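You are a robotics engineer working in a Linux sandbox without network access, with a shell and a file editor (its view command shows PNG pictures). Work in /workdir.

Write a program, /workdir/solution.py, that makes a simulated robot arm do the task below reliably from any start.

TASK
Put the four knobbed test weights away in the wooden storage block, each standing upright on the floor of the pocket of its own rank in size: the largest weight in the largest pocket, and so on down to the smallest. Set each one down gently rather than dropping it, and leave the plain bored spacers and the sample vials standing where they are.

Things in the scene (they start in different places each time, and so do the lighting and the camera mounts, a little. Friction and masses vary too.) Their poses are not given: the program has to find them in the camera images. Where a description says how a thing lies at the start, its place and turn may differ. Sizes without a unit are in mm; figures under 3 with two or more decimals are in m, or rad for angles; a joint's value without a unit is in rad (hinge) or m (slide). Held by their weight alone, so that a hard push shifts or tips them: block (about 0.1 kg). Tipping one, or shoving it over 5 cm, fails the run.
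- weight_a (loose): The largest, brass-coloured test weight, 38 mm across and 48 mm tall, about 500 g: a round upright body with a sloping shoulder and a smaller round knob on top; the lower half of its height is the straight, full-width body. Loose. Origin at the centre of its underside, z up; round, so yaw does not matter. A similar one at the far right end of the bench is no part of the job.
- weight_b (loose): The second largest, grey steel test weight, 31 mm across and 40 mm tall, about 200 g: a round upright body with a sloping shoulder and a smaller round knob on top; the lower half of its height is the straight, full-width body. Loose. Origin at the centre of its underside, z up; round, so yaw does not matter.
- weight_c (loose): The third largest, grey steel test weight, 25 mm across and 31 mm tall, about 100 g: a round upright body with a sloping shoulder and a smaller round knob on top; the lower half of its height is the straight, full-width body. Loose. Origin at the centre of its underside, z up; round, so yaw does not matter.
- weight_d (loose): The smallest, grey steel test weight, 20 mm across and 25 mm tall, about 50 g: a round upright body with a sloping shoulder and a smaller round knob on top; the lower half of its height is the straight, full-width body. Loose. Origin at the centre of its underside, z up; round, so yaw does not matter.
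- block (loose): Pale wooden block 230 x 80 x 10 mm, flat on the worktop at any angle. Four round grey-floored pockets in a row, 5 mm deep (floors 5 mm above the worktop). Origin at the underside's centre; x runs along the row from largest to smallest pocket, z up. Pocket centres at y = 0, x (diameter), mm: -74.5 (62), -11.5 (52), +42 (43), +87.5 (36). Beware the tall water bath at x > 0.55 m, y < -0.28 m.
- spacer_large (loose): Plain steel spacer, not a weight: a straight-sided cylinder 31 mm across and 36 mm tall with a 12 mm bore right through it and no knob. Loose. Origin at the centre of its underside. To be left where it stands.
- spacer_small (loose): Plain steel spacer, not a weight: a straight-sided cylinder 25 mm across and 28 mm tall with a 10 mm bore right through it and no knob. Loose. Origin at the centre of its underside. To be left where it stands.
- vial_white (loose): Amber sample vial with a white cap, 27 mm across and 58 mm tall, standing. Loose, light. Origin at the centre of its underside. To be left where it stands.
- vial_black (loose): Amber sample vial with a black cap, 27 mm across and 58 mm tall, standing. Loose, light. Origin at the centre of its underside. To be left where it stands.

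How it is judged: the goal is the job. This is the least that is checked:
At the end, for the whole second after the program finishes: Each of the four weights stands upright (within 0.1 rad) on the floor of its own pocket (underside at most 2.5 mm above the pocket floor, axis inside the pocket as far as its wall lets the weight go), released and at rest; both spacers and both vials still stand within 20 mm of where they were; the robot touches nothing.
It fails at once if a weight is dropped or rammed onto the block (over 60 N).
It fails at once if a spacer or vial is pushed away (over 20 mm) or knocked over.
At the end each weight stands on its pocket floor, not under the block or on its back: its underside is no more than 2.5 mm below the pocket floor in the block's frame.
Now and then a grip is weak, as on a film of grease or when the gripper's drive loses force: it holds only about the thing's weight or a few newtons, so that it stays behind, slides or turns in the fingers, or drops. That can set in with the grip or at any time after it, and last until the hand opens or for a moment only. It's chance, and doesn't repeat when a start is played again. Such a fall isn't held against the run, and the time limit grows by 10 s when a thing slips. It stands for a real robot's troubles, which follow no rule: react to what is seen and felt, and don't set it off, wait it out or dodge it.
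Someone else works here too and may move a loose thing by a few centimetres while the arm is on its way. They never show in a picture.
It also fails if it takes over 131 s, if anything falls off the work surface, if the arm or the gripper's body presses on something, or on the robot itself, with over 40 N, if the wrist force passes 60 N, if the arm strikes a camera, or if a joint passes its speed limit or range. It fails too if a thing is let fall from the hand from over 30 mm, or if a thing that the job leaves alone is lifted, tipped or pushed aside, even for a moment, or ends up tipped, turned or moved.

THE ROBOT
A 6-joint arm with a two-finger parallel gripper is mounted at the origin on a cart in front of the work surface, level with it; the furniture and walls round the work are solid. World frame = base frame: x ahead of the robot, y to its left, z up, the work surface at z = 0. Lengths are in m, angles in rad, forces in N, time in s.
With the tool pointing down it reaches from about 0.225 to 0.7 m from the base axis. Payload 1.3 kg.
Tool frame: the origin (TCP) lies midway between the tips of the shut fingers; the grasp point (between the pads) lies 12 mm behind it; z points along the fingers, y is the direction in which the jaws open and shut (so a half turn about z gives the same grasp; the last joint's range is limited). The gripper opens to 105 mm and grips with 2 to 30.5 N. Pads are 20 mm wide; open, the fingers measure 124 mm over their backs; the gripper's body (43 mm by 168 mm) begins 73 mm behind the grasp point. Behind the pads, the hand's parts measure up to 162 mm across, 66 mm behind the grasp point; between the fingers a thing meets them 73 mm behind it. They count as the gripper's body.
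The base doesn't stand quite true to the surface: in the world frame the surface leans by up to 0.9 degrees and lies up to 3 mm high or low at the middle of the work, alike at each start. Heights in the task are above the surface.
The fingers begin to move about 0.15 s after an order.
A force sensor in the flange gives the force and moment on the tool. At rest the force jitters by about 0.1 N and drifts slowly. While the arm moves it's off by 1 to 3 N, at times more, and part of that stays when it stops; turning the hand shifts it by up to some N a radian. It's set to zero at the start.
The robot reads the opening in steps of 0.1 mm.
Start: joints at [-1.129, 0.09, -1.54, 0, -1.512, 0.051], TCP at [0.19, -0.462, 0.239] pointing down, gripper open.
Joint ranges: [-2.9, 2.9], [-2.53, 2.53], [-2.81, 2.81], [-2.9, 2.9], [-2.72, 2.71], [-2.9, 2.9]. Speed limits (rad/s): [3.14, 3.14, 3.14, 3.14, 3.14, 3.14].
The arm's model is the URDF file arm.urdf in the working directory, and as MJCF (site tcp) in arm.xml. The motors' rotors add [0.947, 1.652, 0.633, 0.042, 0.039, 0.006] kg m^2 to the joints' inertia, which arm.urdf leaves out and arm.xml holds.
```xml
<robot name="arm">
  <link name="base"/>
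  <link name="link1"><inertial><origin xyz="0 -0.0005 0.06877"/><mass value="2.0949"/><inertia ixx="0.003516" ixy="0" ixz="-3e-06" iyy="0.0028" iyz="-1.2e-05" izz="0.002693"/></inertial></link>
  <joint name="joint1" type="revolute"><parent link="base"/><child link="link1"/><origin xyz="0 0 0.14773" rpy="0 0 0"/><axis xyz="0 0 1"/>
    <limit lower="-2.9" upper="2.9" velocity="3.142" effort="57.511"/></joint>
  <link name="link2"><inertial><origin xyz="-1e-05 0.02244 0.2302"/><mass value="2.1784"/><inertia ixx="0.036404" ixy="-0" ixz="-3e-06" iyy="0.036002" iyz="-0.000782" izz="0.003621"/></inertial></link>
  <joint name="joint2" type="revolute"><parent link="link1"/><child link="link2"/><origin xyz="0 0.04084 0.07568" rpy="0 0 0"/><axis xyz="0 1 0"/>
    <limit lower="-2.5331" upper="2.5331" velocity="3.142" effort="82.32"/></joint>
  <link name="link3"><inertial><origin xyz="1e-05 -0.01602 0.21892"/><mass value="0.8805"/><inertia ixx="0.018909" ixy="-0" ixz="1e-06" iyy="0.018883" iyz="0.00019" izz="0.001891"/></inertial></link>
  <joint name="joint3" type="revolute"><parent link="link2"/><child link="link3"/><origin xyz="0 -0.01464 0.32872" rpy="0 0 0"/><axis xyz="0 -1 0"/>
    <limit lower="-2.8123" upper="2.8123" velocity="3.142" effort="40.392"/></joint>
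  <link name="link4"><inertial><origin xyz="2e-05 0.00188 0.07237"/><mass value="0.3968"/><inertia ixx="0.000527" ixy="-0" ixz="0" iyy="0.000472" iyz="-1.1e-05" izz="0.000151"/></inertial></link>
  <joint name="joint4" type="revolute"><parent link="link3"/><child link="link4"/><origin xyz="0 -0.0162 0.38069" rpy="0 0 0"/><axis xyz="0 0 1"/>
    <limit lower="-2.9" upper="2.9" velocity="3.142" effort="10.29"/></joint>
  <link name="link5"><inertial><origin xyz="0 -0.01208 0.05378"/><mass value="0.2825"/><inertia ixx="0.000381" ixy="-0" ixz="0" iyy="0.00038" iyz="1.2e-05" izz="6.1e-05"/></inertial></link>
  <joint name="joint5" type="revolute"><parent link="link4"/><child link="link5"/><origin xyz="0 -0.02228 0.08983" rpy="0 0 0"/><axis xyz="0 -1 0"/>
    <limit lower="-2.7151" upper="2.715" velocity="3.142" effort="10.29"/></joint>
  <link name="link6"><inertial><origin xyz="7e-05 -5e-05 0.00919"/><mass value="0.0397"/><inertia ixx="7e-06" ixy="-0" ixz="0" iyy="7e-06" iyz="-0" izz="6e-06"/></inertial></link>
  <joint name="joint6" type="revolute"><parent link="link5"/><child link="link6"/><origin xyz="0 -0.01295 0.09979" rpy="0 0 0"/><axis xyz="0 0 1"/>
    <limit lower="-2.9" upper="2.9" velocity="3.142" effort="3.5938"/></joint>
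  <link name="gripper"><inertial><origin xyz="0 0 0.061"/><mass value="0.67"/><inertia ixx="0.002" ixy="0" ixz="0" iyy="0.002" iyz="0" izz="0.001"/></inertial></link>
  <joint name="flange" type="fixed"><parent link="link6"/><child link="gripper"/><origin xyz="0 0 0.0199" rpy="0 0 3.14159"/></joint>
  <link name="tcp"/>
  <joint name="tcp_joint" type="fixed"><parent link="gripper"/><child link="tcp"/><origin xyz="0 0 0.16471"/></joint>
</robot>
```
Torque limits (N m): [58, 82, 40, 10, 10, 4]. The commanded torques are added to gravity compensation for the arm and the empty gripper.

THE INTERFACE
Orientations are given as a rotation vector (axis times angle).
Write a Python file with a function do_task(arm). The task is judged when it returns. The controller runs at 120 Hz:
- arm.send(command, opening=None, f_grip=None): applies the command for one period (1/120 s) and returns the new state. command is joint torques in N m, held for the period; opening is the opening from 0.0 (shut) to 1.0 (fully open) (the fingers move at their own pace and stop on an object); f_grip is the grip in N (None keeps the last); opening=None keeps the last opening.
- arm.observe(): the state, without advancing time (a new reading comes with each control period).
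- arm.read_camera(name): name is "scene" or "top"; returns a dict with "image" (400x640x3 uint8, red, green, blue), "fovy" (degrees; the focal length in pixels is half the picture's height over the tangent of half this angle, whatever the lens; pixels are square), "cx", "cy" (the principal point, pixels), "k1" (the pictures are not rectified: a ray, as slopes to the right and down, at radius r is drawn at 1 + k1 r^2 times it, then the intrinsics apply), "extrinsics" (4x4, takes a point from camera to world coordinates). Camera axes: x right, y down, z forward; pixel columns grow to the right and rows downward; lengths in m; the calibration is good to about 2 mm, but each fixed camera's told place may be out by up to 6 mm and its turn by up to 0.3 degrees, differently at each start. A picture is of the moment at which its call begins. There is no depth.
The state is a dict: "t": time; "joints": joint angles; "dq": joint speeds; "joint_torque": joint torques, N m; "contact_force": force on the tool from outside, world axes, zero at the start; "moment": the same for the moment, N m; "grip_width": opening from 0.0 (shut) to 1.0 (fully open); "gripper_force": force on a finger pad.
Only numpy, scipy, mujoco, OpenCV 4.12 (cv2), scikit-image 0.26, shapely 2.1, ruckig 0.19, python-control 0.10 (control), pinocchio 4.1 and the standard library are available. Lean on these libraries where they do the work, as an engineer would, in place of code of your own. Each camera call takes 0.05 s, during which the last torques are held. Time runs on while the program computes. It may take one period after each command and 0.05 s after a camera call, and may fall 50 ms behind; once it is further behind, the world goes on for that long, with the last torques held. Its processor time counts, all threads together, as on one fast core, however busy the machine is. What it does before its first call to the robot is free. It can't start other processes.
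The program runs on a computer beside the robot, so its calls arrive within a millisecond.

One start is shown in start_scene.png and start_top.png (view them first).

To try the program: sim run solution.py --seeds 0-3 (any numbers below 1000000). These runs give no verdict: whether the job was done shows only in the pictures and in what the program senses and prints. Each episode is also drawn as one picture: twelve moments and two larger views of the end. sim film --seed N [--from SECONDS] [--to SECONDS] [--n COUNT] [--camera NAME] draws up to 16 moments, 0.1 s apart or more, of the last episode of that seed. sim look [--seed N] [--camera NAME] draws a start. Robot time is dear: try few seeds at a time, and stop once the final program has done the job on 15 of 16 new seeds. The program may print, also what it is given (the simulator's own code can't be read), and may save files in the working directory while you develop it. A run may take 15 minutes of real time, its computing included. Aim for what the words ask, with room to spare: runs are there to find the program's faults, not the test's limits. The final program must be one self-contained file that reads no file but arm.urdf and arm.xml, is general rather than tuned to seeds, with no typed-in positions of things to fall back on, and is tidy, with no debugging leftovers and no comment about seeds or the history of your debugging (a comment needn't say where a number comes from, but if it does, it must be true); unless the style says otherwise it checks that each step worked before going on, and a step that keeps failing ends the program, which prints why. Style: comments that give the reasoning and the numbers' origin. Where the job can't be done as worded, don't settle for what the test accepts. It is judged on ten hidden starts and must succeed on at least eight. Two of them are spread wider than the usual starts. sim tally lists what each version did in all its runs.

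View /workdir/start_scene.png

View /workdir/start_top.png

```bash
cd /workdir; ls -la; cat arm.xml; sim --help; sim run --help; sim look --help; nproc
```

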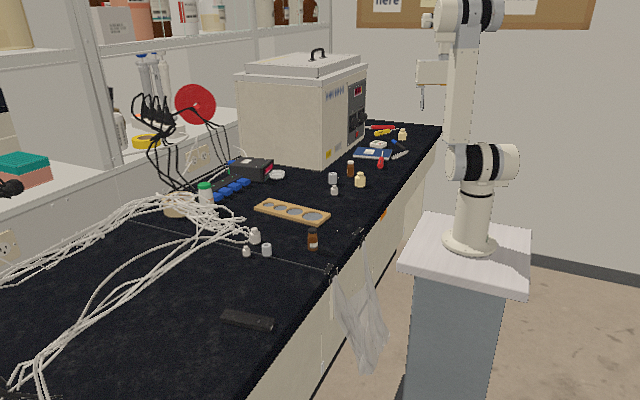

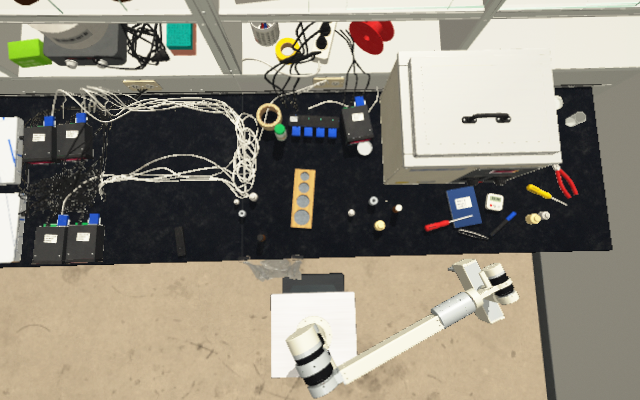

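```text
total 808
drwxr-xr-x  3 agent agent   4096 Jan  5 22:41 .
drwxr-xr-x 23 root  root    4096 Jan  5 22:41 ..
-rw-r--r--  1 agent agent   3019 Jan  1  1970 arm.urdf
-rw-r--r--  1 agent agent   2062 Jan  1  1970 arm.xml
drwxr-xr-x  2 agent agent   4096 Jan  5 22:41 pics
-rw-r--r--  1 agent agent 450405 Jan  1  1970 start_scene.png
-rw-r--r--  1 agent agent 354245 Jan  1  1970 start_top.png
<mujoco model="arm">
  <compiler angle="radian" eulerseq="XYZ"/>
  <worldbody>
    <body name="link1" pos="0 0 0.14773" euler="0 0 0">
      <joint name="joint1" axis="0 0 1" range="-2.9 2.9" armature="0.947"/>
      <inertial pos="0 -0.0005 0.06877" mass="2.0949" fullinertia="0.003516 0.0028 0.002693 0 -3e-06 -1.2e-05"/>
      <body name="link2" pos="0 0.04084 0.07568" euler="0 0 0">
        <joint name="joint2" axis="0 1 0" range="-2.5331 2.5331" armature="1.65"/>
        <inertial pos="-1e-05 0.02244 0.2302" mass="2.1784" fullinertia="0.036404 0.036002 0.003621 -0 -3e-06 -0.000782"/>
        <body name="link3" pos="0 -0.01464 0.32872" euler="0 0 0">
          <joint name="joint3" axis="0 -1 0" range="-2.8123 2.8123" armature="0.633"/>
          <inertial pos="1e-05 -0.01602 0.21892" mass="0.8805" fullinertia="0.018909 0.018883 0.001891 -0 1e-06 0.00019"/>
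          <body name="link4" pos="0 -0.0162 0.38069" euler="0 0 0">
            <joint name="joint4" axis="0 0 1" range="-2.9 2.9" armature="0.0417"/>
            <inertial pos="2e-05 0.00188 0.07237" mass="0.3968" fullinertia="0.000527 0.000472 0.000151 -0 0 -1.1e-05"/>
            <body name="link5" pos="0 -0.02228 0.08983" euler="0 0 0">
              <joint name="joint5" axis="0 -1 0" range="-2.7151 2.715" armature="0.0394"/>
              <inertial pos="0 -0.01208 0.05378" mass="0.2825" fullinertia="0.000381 0.00038 6.1e-05 -0 0 1.2e-05"/>
              <body name="link6" pos="0 -0.01295 0.09979" euler="0 0 0">
                <joint name="joint6" axis="0 0 1" range="-2.9 2.9" armature="0.00648"/>
                <inertial pos="7e-05 -5e-05 0.00919" mass="0.0397" fullinertia="7e-06 7e-06 6e-06 -0 0 -0"/>
                <body name="gripper" pos="0 0 0.0199" euler="0 0 3.14159">
                  <inertial pos="0 0 0.061" mass="0.67" diaginertia="0.002 0.002 0.001"/>
                  <site name="tcp" pos="0 0 0.16471"/>
                </body>
              </body>
            </body>
          </body>
        </body>
      </body>
    </body>
  </worldbody>
</mujoco>usage: sim [-h] {run,look,film,tally} ...

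positional arguments:
  {run,look,film,tally}

options:
  -h, --help            show this help message and exit
usage: sim run [-h] [--seeds SEEDS] [--film] program

positional arguments:
  program

options:
  -h, --help     show this help message and exit
  --seeds SEEDS
  --film
usage: sim look [-h] [--seed SEED] [--camera CAMERA]

options:
  -h, --help       show this help message and exit
  --seed SEED
  --camera CAMERA
4
```

```bash
cd /workdir; mkdir -p data; cat > grab.py <<'E'
import numpy as np, pickle, time, os
def do_task(arm):
    s=arm.observe(); print(s)
    d={}
    for n in ("scene","top"):
        d[n]=[arm.read_camera(n) for i in range(3)]
        c=d[n][0]; print(n,{k:v for k,v in c.items() if k!='image'})
    print(arm.observe())
    pickle.dump(d,open("data/g%d.pkl"%time.time_ns(),"wb"))
E
time sim run grab.py --seeds 0-1; sim look --seed 2; sim look --seed 3 --camera top; ls pics data; sim tally
```

```text
seed 0: ran (1.6 s)
  peaks (forces smoothed over 0.04 s; joint_speed as a share of its limit): {'wrist_N': 0.19, 'joint_speed': 0.0}
  printed:
    {'t': 0.0, 'joints': array([-1.12950354e+00,  9.09193809e-02, -1.54182940e+00,  1.19482683e-04,
           -1.51149671e+00,  5.04790979e-02]), 'dq': array([ 0.00153184, -0.00088613, -0.0030948 , -0.00128165, -0.00254644,
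           -0.00010018]), 'joint_torque': array([-4.29356481e-02, -9.20086590e+00,  8.25051837e+00, -3.52442244e-01,
           -4.62345506e-03,  4.66358095e-03]), 'contact_force': array([0., 0., 0.]), 'moment': array([-3.56565550e-05, -5.01699120e-04,  3.03483015e-04]), 'gripper_force': 0.0, 'grip_width': 0.9998096325909004}
    scene {'fovy': 50.01555160662602, 'cx': 315.40736322628624, 'cy': 199.71256098723114, 'k1': 0.025026821440196717, 'extrinsics': array([[-0.91256258, -0.13858844,  0.3847373 , -0.05576278],
           [-0.40792501,  0.37465199, -0.8326062 ,  1.05746611],
           [-0.028753  , -0.91674922, -0.39842707,  0.5543485 ],
           [ 0.        ,  0.        ,  0.        ,  1.        ]])}
    top {'fovy': 59.10667406351717, 'cx': 319.8814522106077, 'cy': 203.12814197918803, 'k1': 0.01676612489359797, 'extrinsics': array([[ 2.66060379e-03, -9.94242532e-01,  1.07120067e-01,
             3.41593603e-01],
           [-9.99996459e-01, -2.63922899e-03,  3.41305383e-04,
            -2.22885438e-03],
           [-5.66259429e-05, -1.07120595e-01, -9.94246033e-01,
             1.34613756e+00],
           [ 0.00000000e+00,  0.00000000e+00,  0.00000000e+00,
             1.00000000e+00]])}
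    {'t': 0.3, 'joints': array([-1.12949673e+00,  9.09552393e-02, -1.54187476e+00,  1.17396802e-04,
           -1.51148366e+00,  5.04987060e-02]), 'dq': array([-0.00059701,  0.00140907, -0.0005949 , -0.00200445, -0.00153033,
            0.00192697]), 'joint_torque': array([-5.12370753e-02, -9.33414010e+00,  8.21319316e+00, -3.36931621e-01,
           -3.96001459e-03,  1.66071458e-03]), 'contact_force': array([-0.2397381 , -0.10428091, -0.21259271]), 'moment': array([-0.00803118,  0.00167467, -0.0013361 ]), 'gripper_force': 0.0, 'grip_width': 0.9998096325909004}
seed 1: ran (1.6 s)
  peaks (forces smoothed over 0.04 s; joint_speed as a share of its limit): {'wrist_N': 0.19, 'joint_speed': 0.0}
  printed:
    {'t': 0.0, 'joints': array([-1.12949375e+00,  9.09283486e-02, -1.54184305e+00,  1.09742472e-04,
           -1.51149394e+00,  5.05049806e-02]), 'dq': array([-0.0005754 ,  0.00059933, -0.00264536, -0.00014024,  0.00331736,
            0.00255867]), 'joint_torque': array([-4.04131002e-02, -9.21611973e+00,  8.25627570e+00, -3.50714730e-01,
            8.23088746e-03,  1.08431333e-02]), 'contact_force': array([0., 0., 0.]), 'moment': array([0.00581498, 0.00387643, 0.00219115]), 'gripper_force': 0.0, 'grip_width': 0.9998096325909004}
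    scene {'fovy': 50.01555160662602, 'cx': 315.40736322628624, 'cy': 199.71256098723114, 'k1': 0.025026821440196717, 'extrinsics': array([[-0.89784108, -0.16921736,  0.4065057 , -0.03960648],
           [-0.44020403,  0.36610973, -0.81986833,  1.07584589],
           [-0.01008974, -0.91505691, -0.40319852,  0.55713933],
           [ 0.        ,  0.        ,  0.        ,  1.        ]])}
    top {'fovy': 59.10667406351717, 'cx': 319.8814522106077, 'cy': 203.12814197918803, 'k1': 0.01676612489359797, 'extrinsics': array([[-0.01928714, -0.99639543,  0.08260846,  0.3413942 ],
           [-0.99980909,  0.01896255, -0.00471207, -0.01291112],
           [ 0.00312862, -0.08268358, -0.99657094,  1.34163285],
           [ 0.        ,  0.        ,  0.        ,  1.        ]])}
    {'t': 0.3, 'joints': array([-1.12950059e+00,  9.09288146e-02, -1.54189088e+00,  1.16793706e-04,
           -1.51149323e+00,  5.05019397e-02]), 'dq': array([-0.00133425, -0.00098527, -0.00054258, -0.00073267,  0.00092355,
            0.00224928]), 'joint_torque': array([-3.94394738e-02, -9.31471828e+00,  8.19185618e+00, -3.34683955e-01,
           -2.03436516e-02,  1.13275810e-03]), 'contact_force': array([-0.25479594, -0.01724152, -0.18285251]), 'moment': array([ 0.00719431,  0.00248907, -0.00235801]), 'gripper_force': 0.0, 'grip_width': 0.9998096325909004}
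2 run
picture: /workdir/pics/look_1.png
picture: /workdir/pics/look_2.png
data:
g1799213778400310839.pkl
g1799213778623516650.pkl

pics:
look_1.png
look_2.png
version 1, grab.py: 2 runs, on seeds 0-1; peak wrist force 0 N, highest fall 0 mm, largest shift of a thing to be left alone 0 mm
The program as it stands hasn't run.

real	0m11.843s
user	0m0.041s
sys	0m0.002s
```

```bash
cd /workdir; cat > v.py <<'E'
import pickle,glob,cv2,numpy as np,sys
fs=sorted(glob.glob('data/g*.pkl'))
rows=[]
for f in fs[:2]:
    d=pickle.load(open(f,'rb'))
    for n in d:
        a=np.array([c['image'] for c in d[n]]).astype(float); print(n,a.std(0,ddof=1).mean(), a[:,170:250,330:400].std(0,ddof=1).mean())
    t=d['top'][0]['image'][140:270,210:440]; s=d['scene'][0]['image'][145:275,200:430]
    rows.append(np.hstack([cv2.resize(x,None,fx=4,fy=4,interpolation=cv2.INTER_NEAREST) for x in (t,s)]))
cv2.imwrite('v.png',np.vstack(rows)[...,::-1])
E
python3 v.py; python3 -c "
import cv2;print(cv2.imread('pics/look_1.png').shape,cv2.imread('pics/look_2.png').shape)"
```

View /workdir/v.png

View /workdir/pics/look_1.png

View /workdir/pics/look_2.png

```text
scene 1.9738176273704704 3.0483390085707702
top 0.6368990607876247 0.8531594758519561
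scene 1.865783483254457 2.6021597616845846
top 0.6160313495056596 0.7672387085850211
(400, 640, 3) (400, 640, 3)
```

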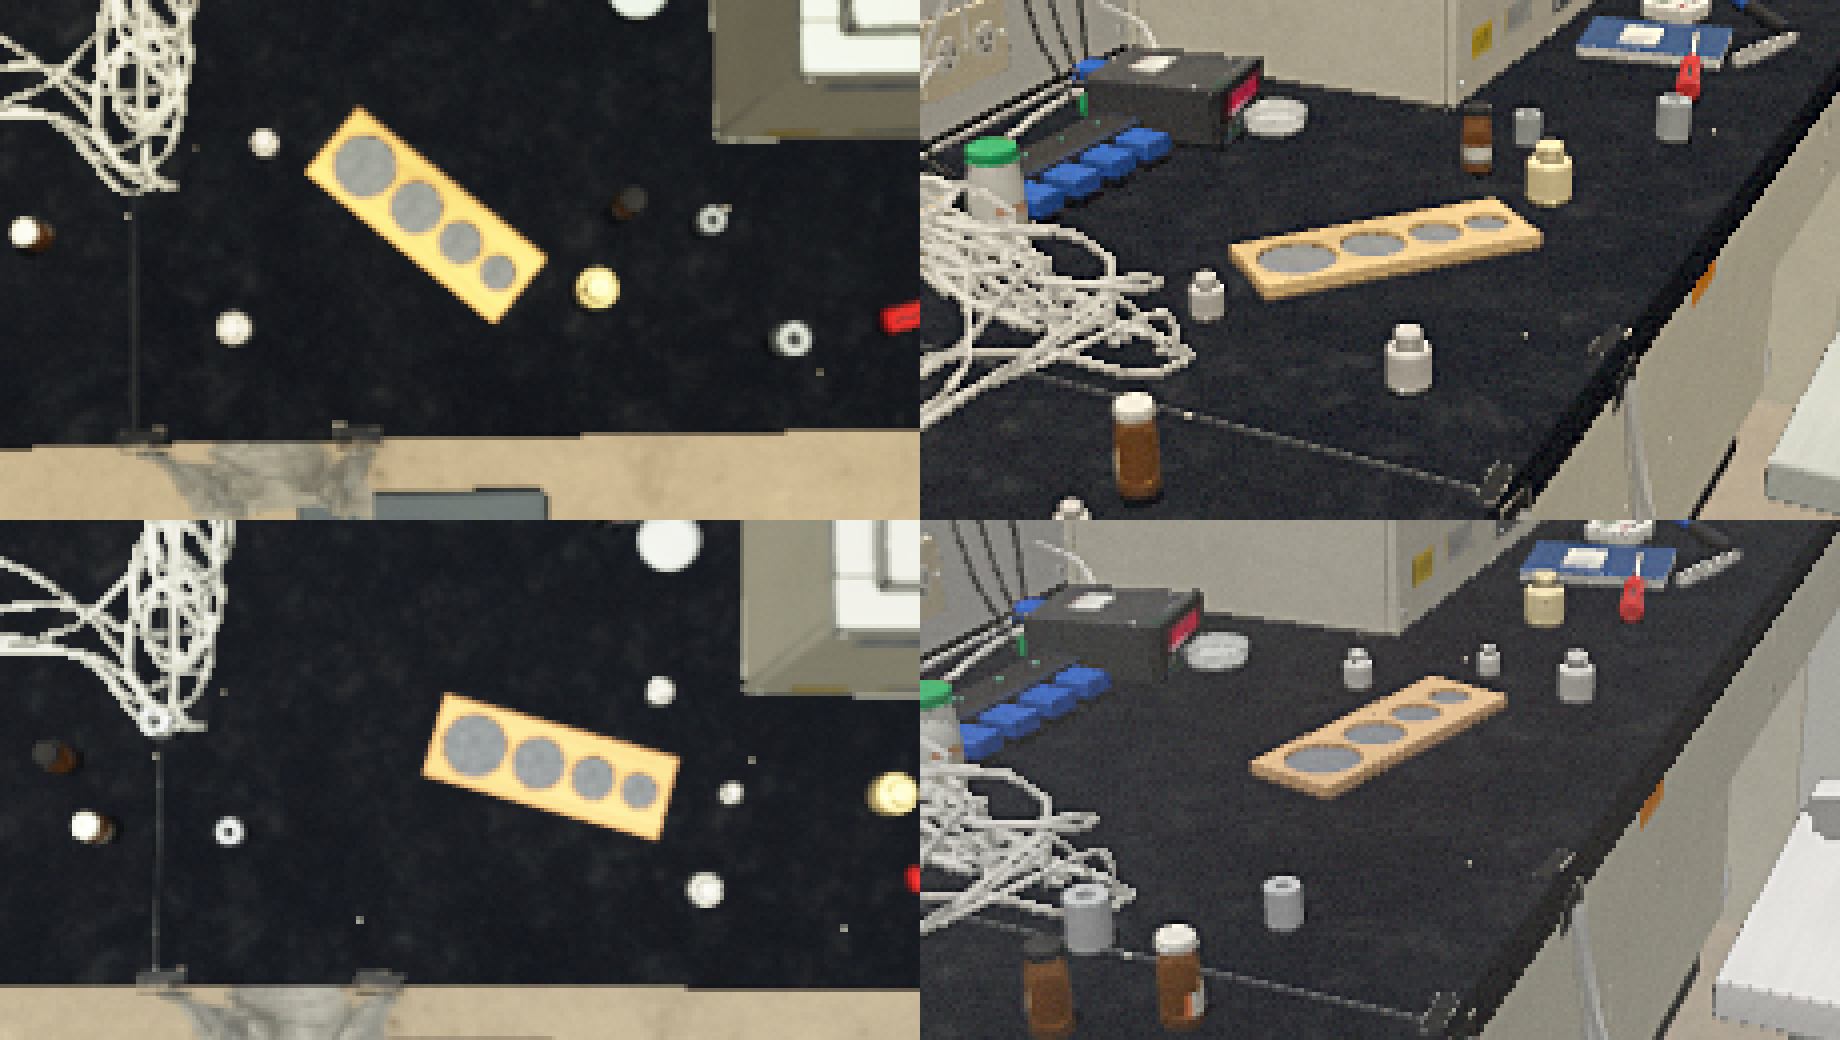

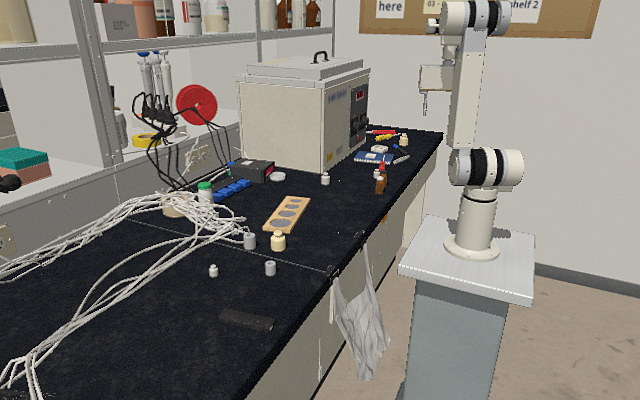

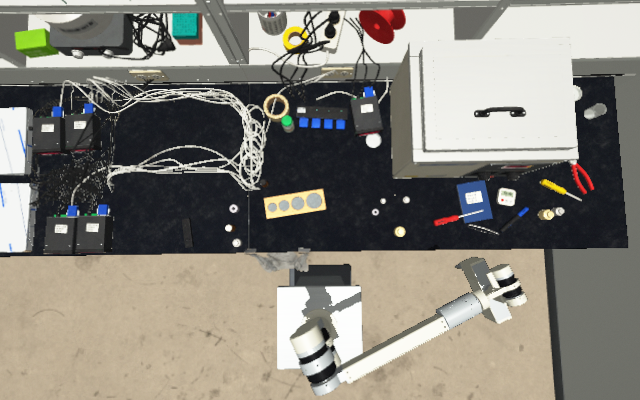

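```bash
cd /workdir; mkdir -p looks; time (for s in $(seq 0 39); do for c in top scene; do p=$(sim look --seed $s --camera $c | awk '{print $2}'); cp $p looks/${c}_$s.png; done; done); cat > v.py <<'E'
import cv2,numpy as np
for k in range(2):
    t=[cv2.resize(cv2.imread(f'looks/top_{s}.png')[135:275,180:480],None,fx=1.6,fy=1.6,interpolation=cv2.INTER_CUBIC) for s in range(20*k,20*k+20)]
    cv2.imwrite(f'v{k}.png',np.vstack([np.hstack(t[i*4:i*4+4]) for i in range(5)]))
E
python3 v.py
```

View /workdir/v0.png

View /workdir/v1.png

```text

real	3m8.962s
user	0m3.444s
sys	0m1.051s
```

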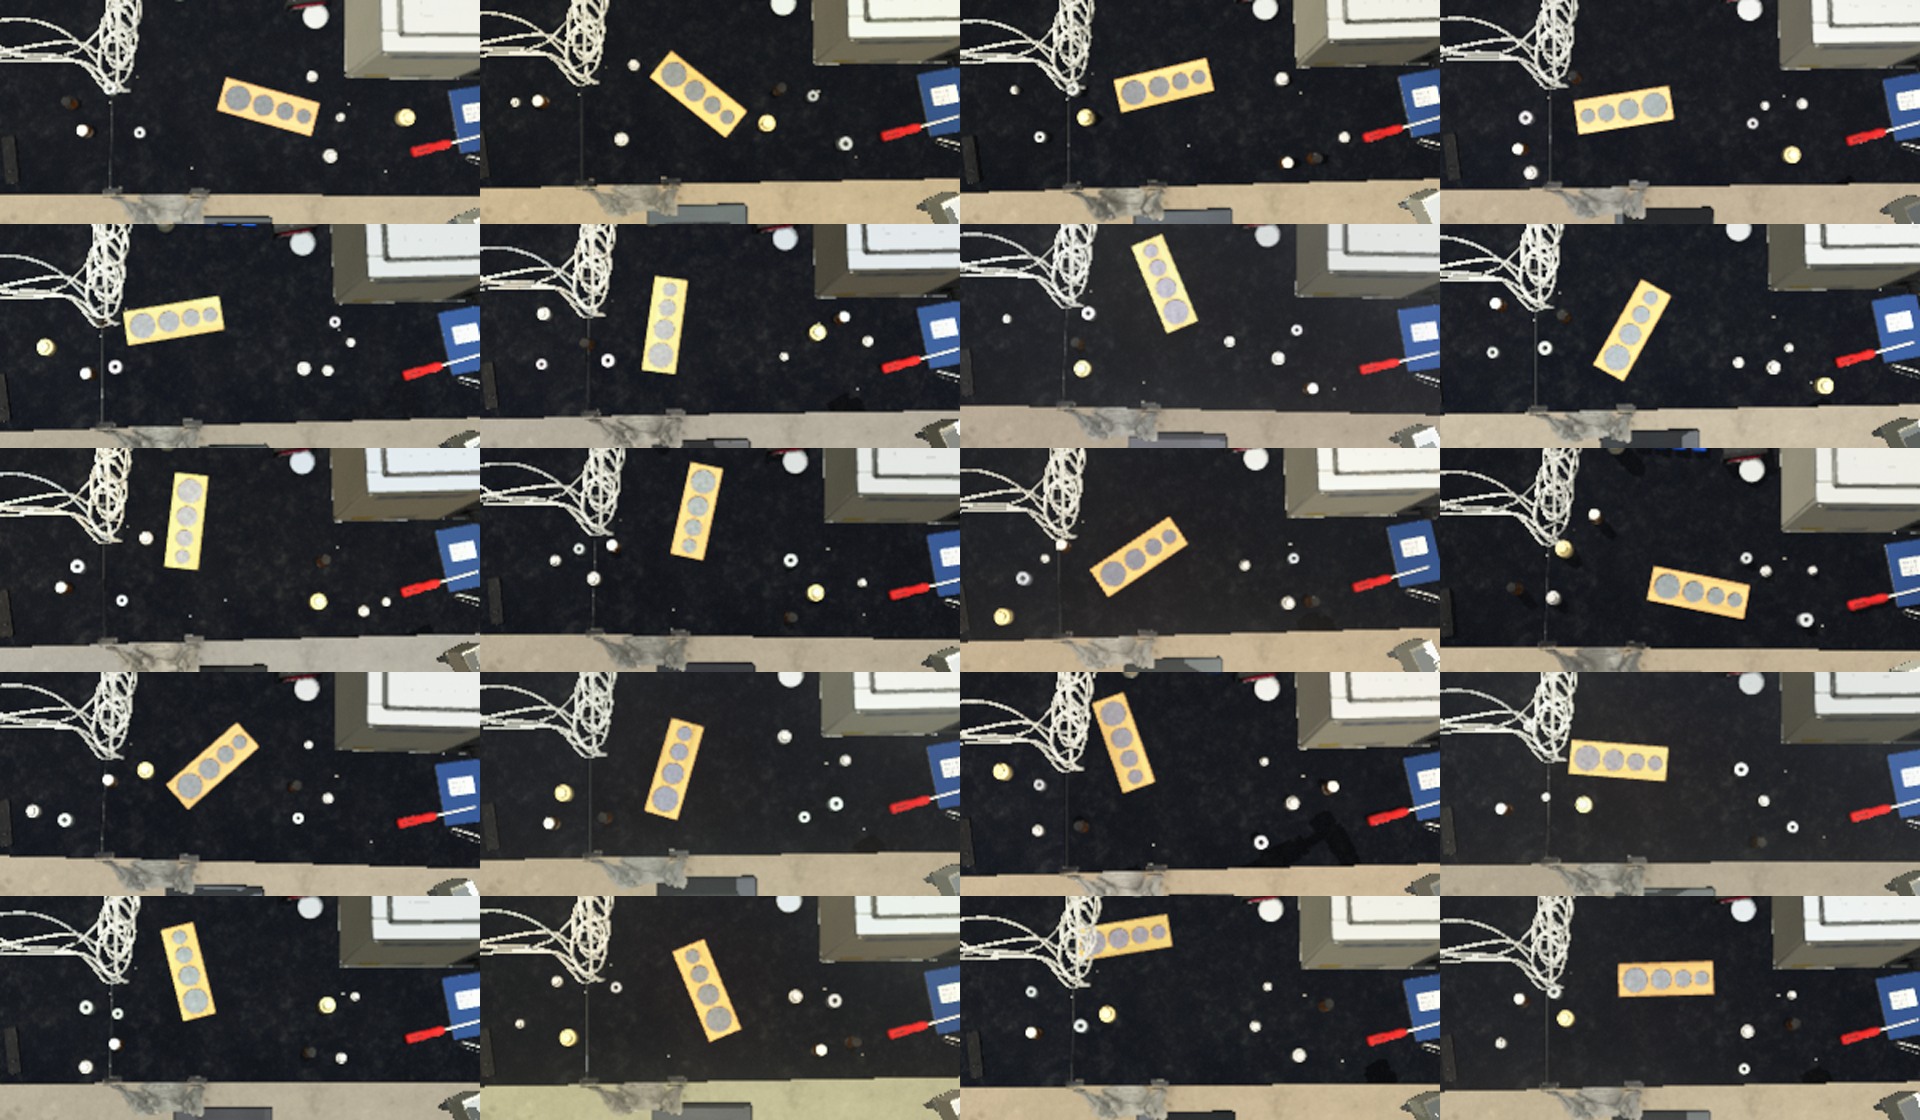

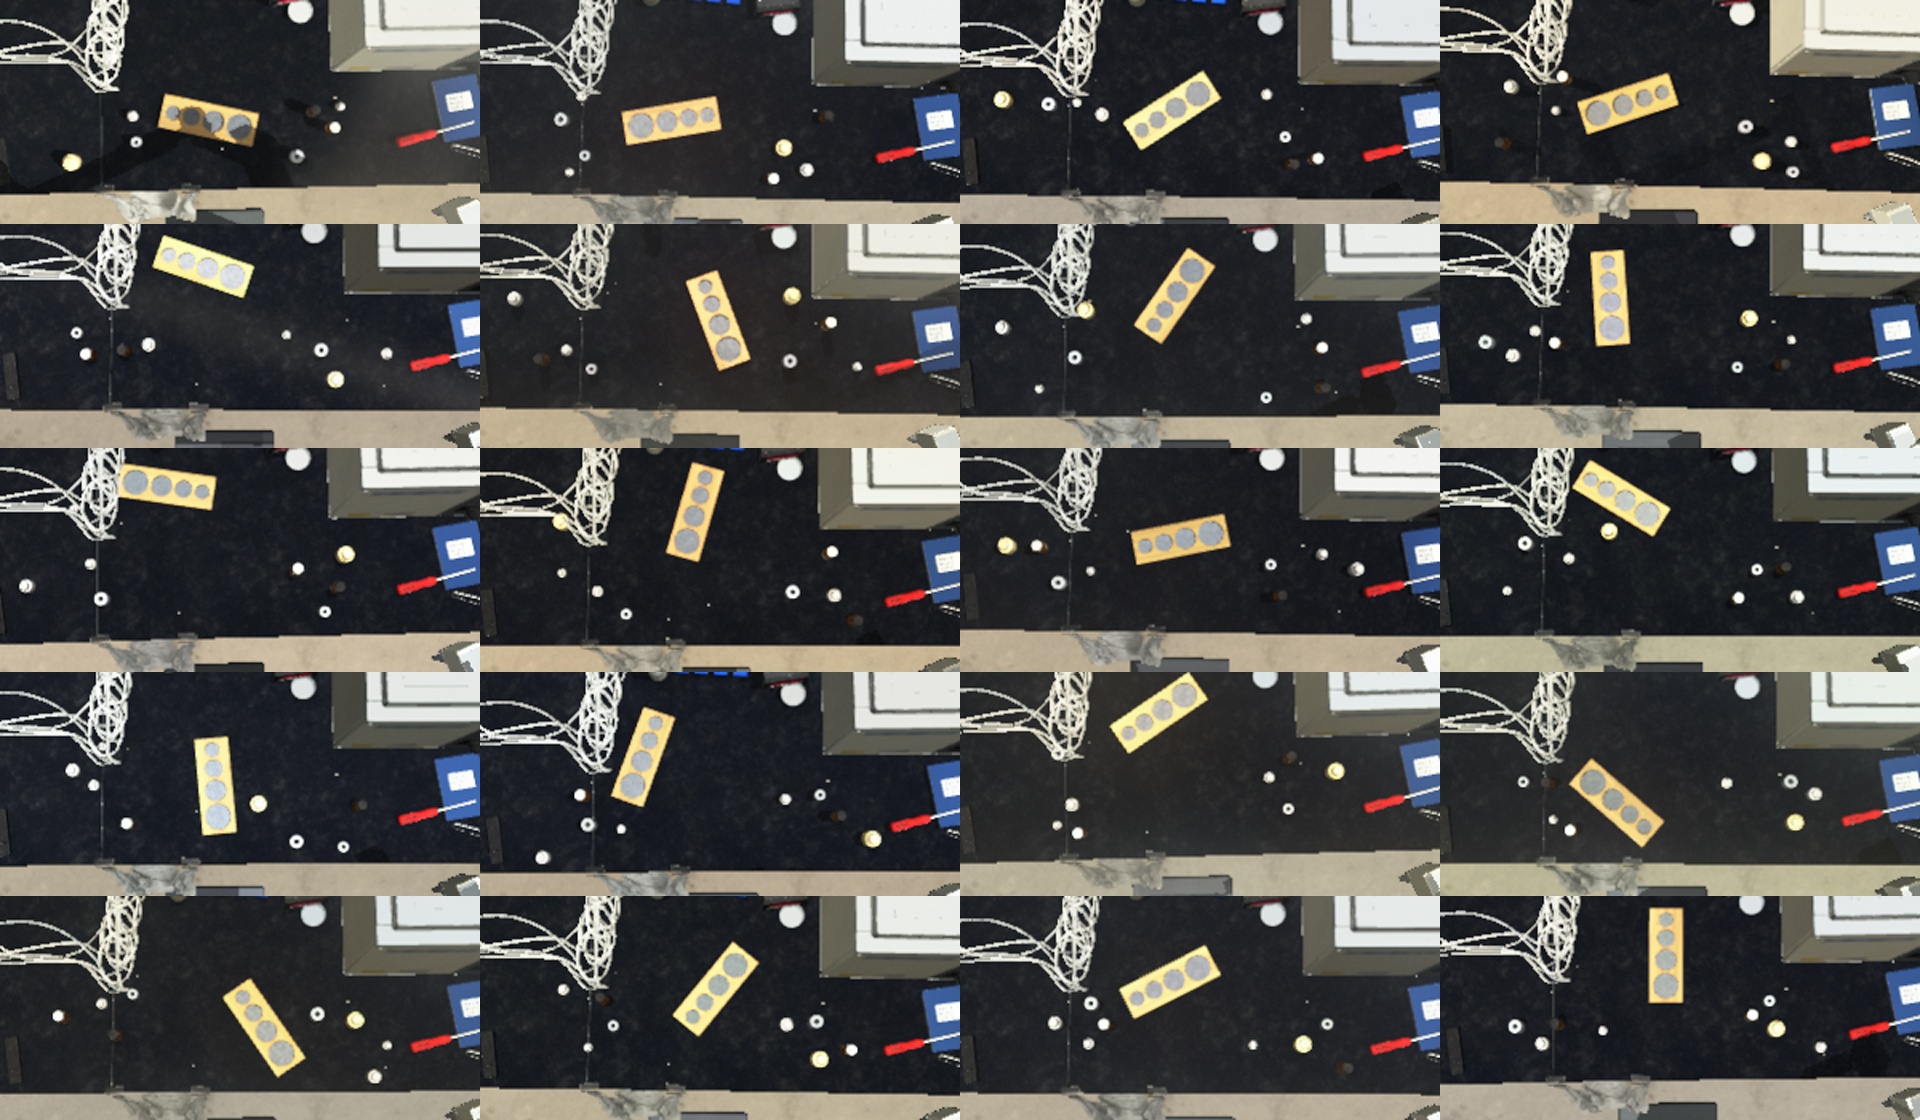

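```bash
cd /workdir; cat > v.py <<'E'
import cv2,numpy as np
t=[]
for s in (14,15,18,21,29,34):
    a=cv2.imread(f'looks/top_{s}.png')[150:225,205:295]; b=cv2.imread(f'looks/scene_{s}.png')[195:270,195:295]
    t.append(cv2.resize(np.hstack([a,b]),None,fx=5,fy=5,interpolation=cv2.INTER_NEAREST))
cv2.imwrite('v.png',np.vstack([np.hstack(t[i*2:i*2+2]) for i in range(3)]))
E
python3 v.py
```

View /workdir/v.png

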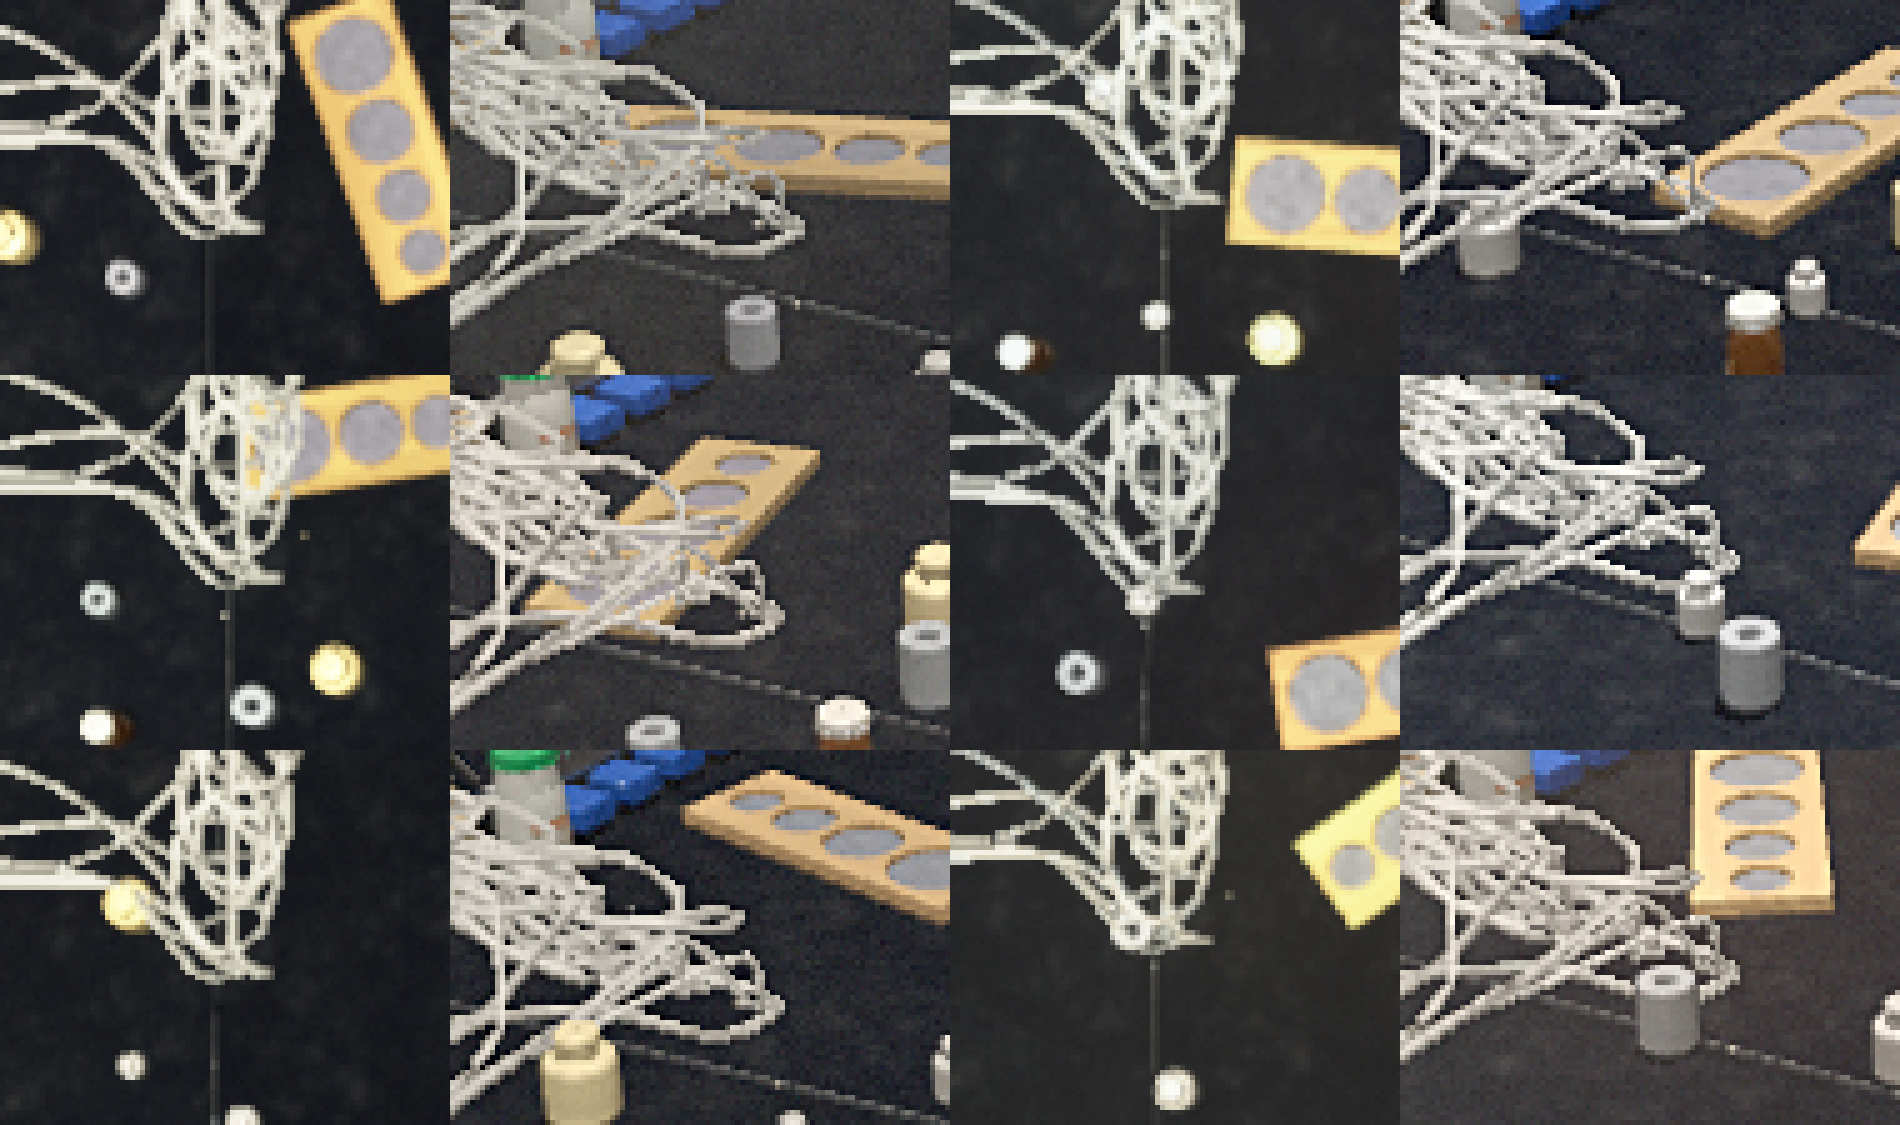

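```bash
cd /workdir; cat > exp1.py <<'E'
import numpy as np, pickle, time, mujoco
from scipy.spatial.transform import Rotation as Rot
DT=1/120
m=mujoco.MjModel.from_xml_path('arm.xml'); d=mujoco.MjData(m)
def fk(q):
    d.qpos[:]=q; mujoco.mj_kinematics(m,d); mujoco.mj_comPos(m,d)
    J=np.zeros((6,6)); mujoco.mj_jacSite(m,d,J[:3],J[3:],0)
    return d.site_xpos[0].copy(), d.site_xmat[0].reshape(3,3).copy(),J
def ik(p,R,q):
    q=q.copy()
    for i in range(60):
        a,B,J=fk(q); e=np.r_[p-a,Rot.from_matrix(R@B.T).as_rotvec()]
        if np.abs(e).max()<1e-7: break
        s=np.linalg.solve(J.T@J+1e-6*np.eye(6),J.T@e); q+=s*min(1,.3/np.abs(s).max())
    return q
def down(yaw,tilt=0): return (Rot.from_euler('z',yaw)*Rot.from_euler('y',np.pi-tilt)).as_matrix()
def do_task(arm):
    s=arm.observe(); q0=s['joints'].copy(); print(fk(q0)[:2])
    I=np.zeros(6); log=[]; pics=[]; M=np.zeros((6,6))
    def step(q,v,a,**k):
        nonlocal s,I
        s=arm.observe()
        d.qpos[:]=q; d.qvel[:]=v; mujoco.mj_forward(m,d); b=d.qfrc_bias.copy()
        d.qvel[:]=0; mujoco.mj_forward(m,d); b-=d.qfrc_bias
        w=28; e=q-s['joints']; I+=e*DT
        acc=a+w*w*(e+6*I)+1.6*w*(v-s['dq']); tau=np.zeros(6); mujoco.mj_mulM(m,d,tau,acc); tau+=b
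        s=arm.send(tau,**k); ff=np.zeros(6); mujoco.mj_mulM(m,d,ff,a*np.ones(6))
        log.append(np.r_[s['t'],q,v*np.ones(6),e,tau-ff-b,s['dq'],s['contact_force'],s['moment'],s['grip_width'],s['gripper_force']])
    def go(p,R,T):
        nonlocal q0
        q1=ik(np.array(p),R,q0); print(q1.round(2)); n=int(T/DT)
        for i in range(n):
            u=i/n; D=q1-q0
            step(q0+D*(10*u**3-15*u**4+6*u**5),D*30*u*u*(1-u)**2/T,D*(60*u-180*u*u+120*u**3)/T/T)
        q0=q1
    def hold(T,**k):
        for i in range(int(T/DT)): step(q0,0,0,**k)
    def shot(): pics.append((arm.observe(),{n:arm.read_camera(n) for n in('top','scene')}))
    shot()
    for p,R in [((.38,-.25,.12),down(-.58)),((.42,-.22,.11),down(-.48,.9)),((.45,0,.11),down(0,.9)),((.36,.28,.11),down(.66,.9)),((.36,.28,.11),down(2.05)),((.42,0,.11),down(2.0))]:
        go(p,R,1.6); hold(.4); shot(); hold(1.3,opening=0. if s['grip_width']>.5 else 1.); shot()
    go((.42,0,.09),down(2.),1.5); hold(.5)
    pickle.dump((np.array(log),pics),open('data/exp1.pkl','wb'))
E
sim run exp1.py --seeds 5; cat > v.py <<'E'
import pickle,cv2,numpy as np
from exp1 import fk
L,P=pickle.load(open('data/exp1.pkl','rb'))
def proj(c,p):
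    E=c['extrinsics']; x=(p-E[:3,3])@E[:3,:3]; r=x[:2]/x[2]; r=r*(1+c['k1']*r@r); return r*200/np.tan(np.radians(c['fovy']/2))+[c['cx'],c['cy']]
t=[]
for s,cs in P[1:]:
    p=fk(s['joints'])[0]
    for n in cs:
        uv=proj(cs[n],p); u,v=uv.astype(int); oy=60 if n=='scene' else 40
        im=cv2.resize(cs[n]['image'][v-oy:v-oy+80,u-40:u+40],None,fx=4,fy=4,interpolation=cv2.INTER_NEAREST)
        cv2.circle(im,tuple(((uv-[u-40,v-oy]+.5)*4).astype(int).tolist()),2,(255,0,0),-1); t.append(im)
cv2.imwrite('v.png',np.vstack([np.hstack([t[4*j+k] for j in range(6)]) for k in (0,2,1,3)])[...,::-1])
try:
  import matplotlib; matplotlib.use('Agg'); import matplotlib.pyplot as pl
  f,a=pl.subplots(5,3,figsize=(19,12)); a=a.ravel()
  for j in range(6): a[j].plot(L[:,0],L[:,13+j]); a[6+j].plot(L[:,25+j],L[:,19+j],'.',ms=2)
  a[12].plot(L[:,0],L[:,31:34]);a[13].plot(L[:,0],L[:,37]);a[14].plot(L[:,0],L[:,38]); pl.tight_layout(); pl.savefig('v0.png')
except ImportError as e: print(e)
E
python3 v.py
```

View /workdir/v.png

View /workdir/v0.png

```text
seed 5: stopped at 0.75 s: joint 6 passed its speed limit (0.75 s)
  peaks (forces smoothed over 0.04 s; joint_speed as a share of its limit): {'wrist_N': 0.47, 'joint_speed': 1.11}
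  printed:
    (array([ 0.19022179, -0.46169129,  0.23723301]), array([[ 3.80942155e-01, -9.24598284e-01, -1.04266892e-03],
           [-9.24595047e-01, -3.80943581e-01,  2.44691585e-03],
           [-2.65961222e-03,  3.19131212e-05, -9.99996463e-01]]))
    [-0.53  0.02 -1.87  0.   -1.25  3.2 ]
seed 5 drawn, picture: /workdir/pics/film_3_5.png
1 run
Traceback (most recent call last):
  File "/workdir/v.py", line 3, in <module>
    L,P=pickle.load(open('data/exp1.pkl','rb'))
                    ~~~~^^^^^^^^^^^^^^^^^^^^^^
FileNotFoundError: [Errno 2] No such file or directory: 'data/exp1.pkl'
```

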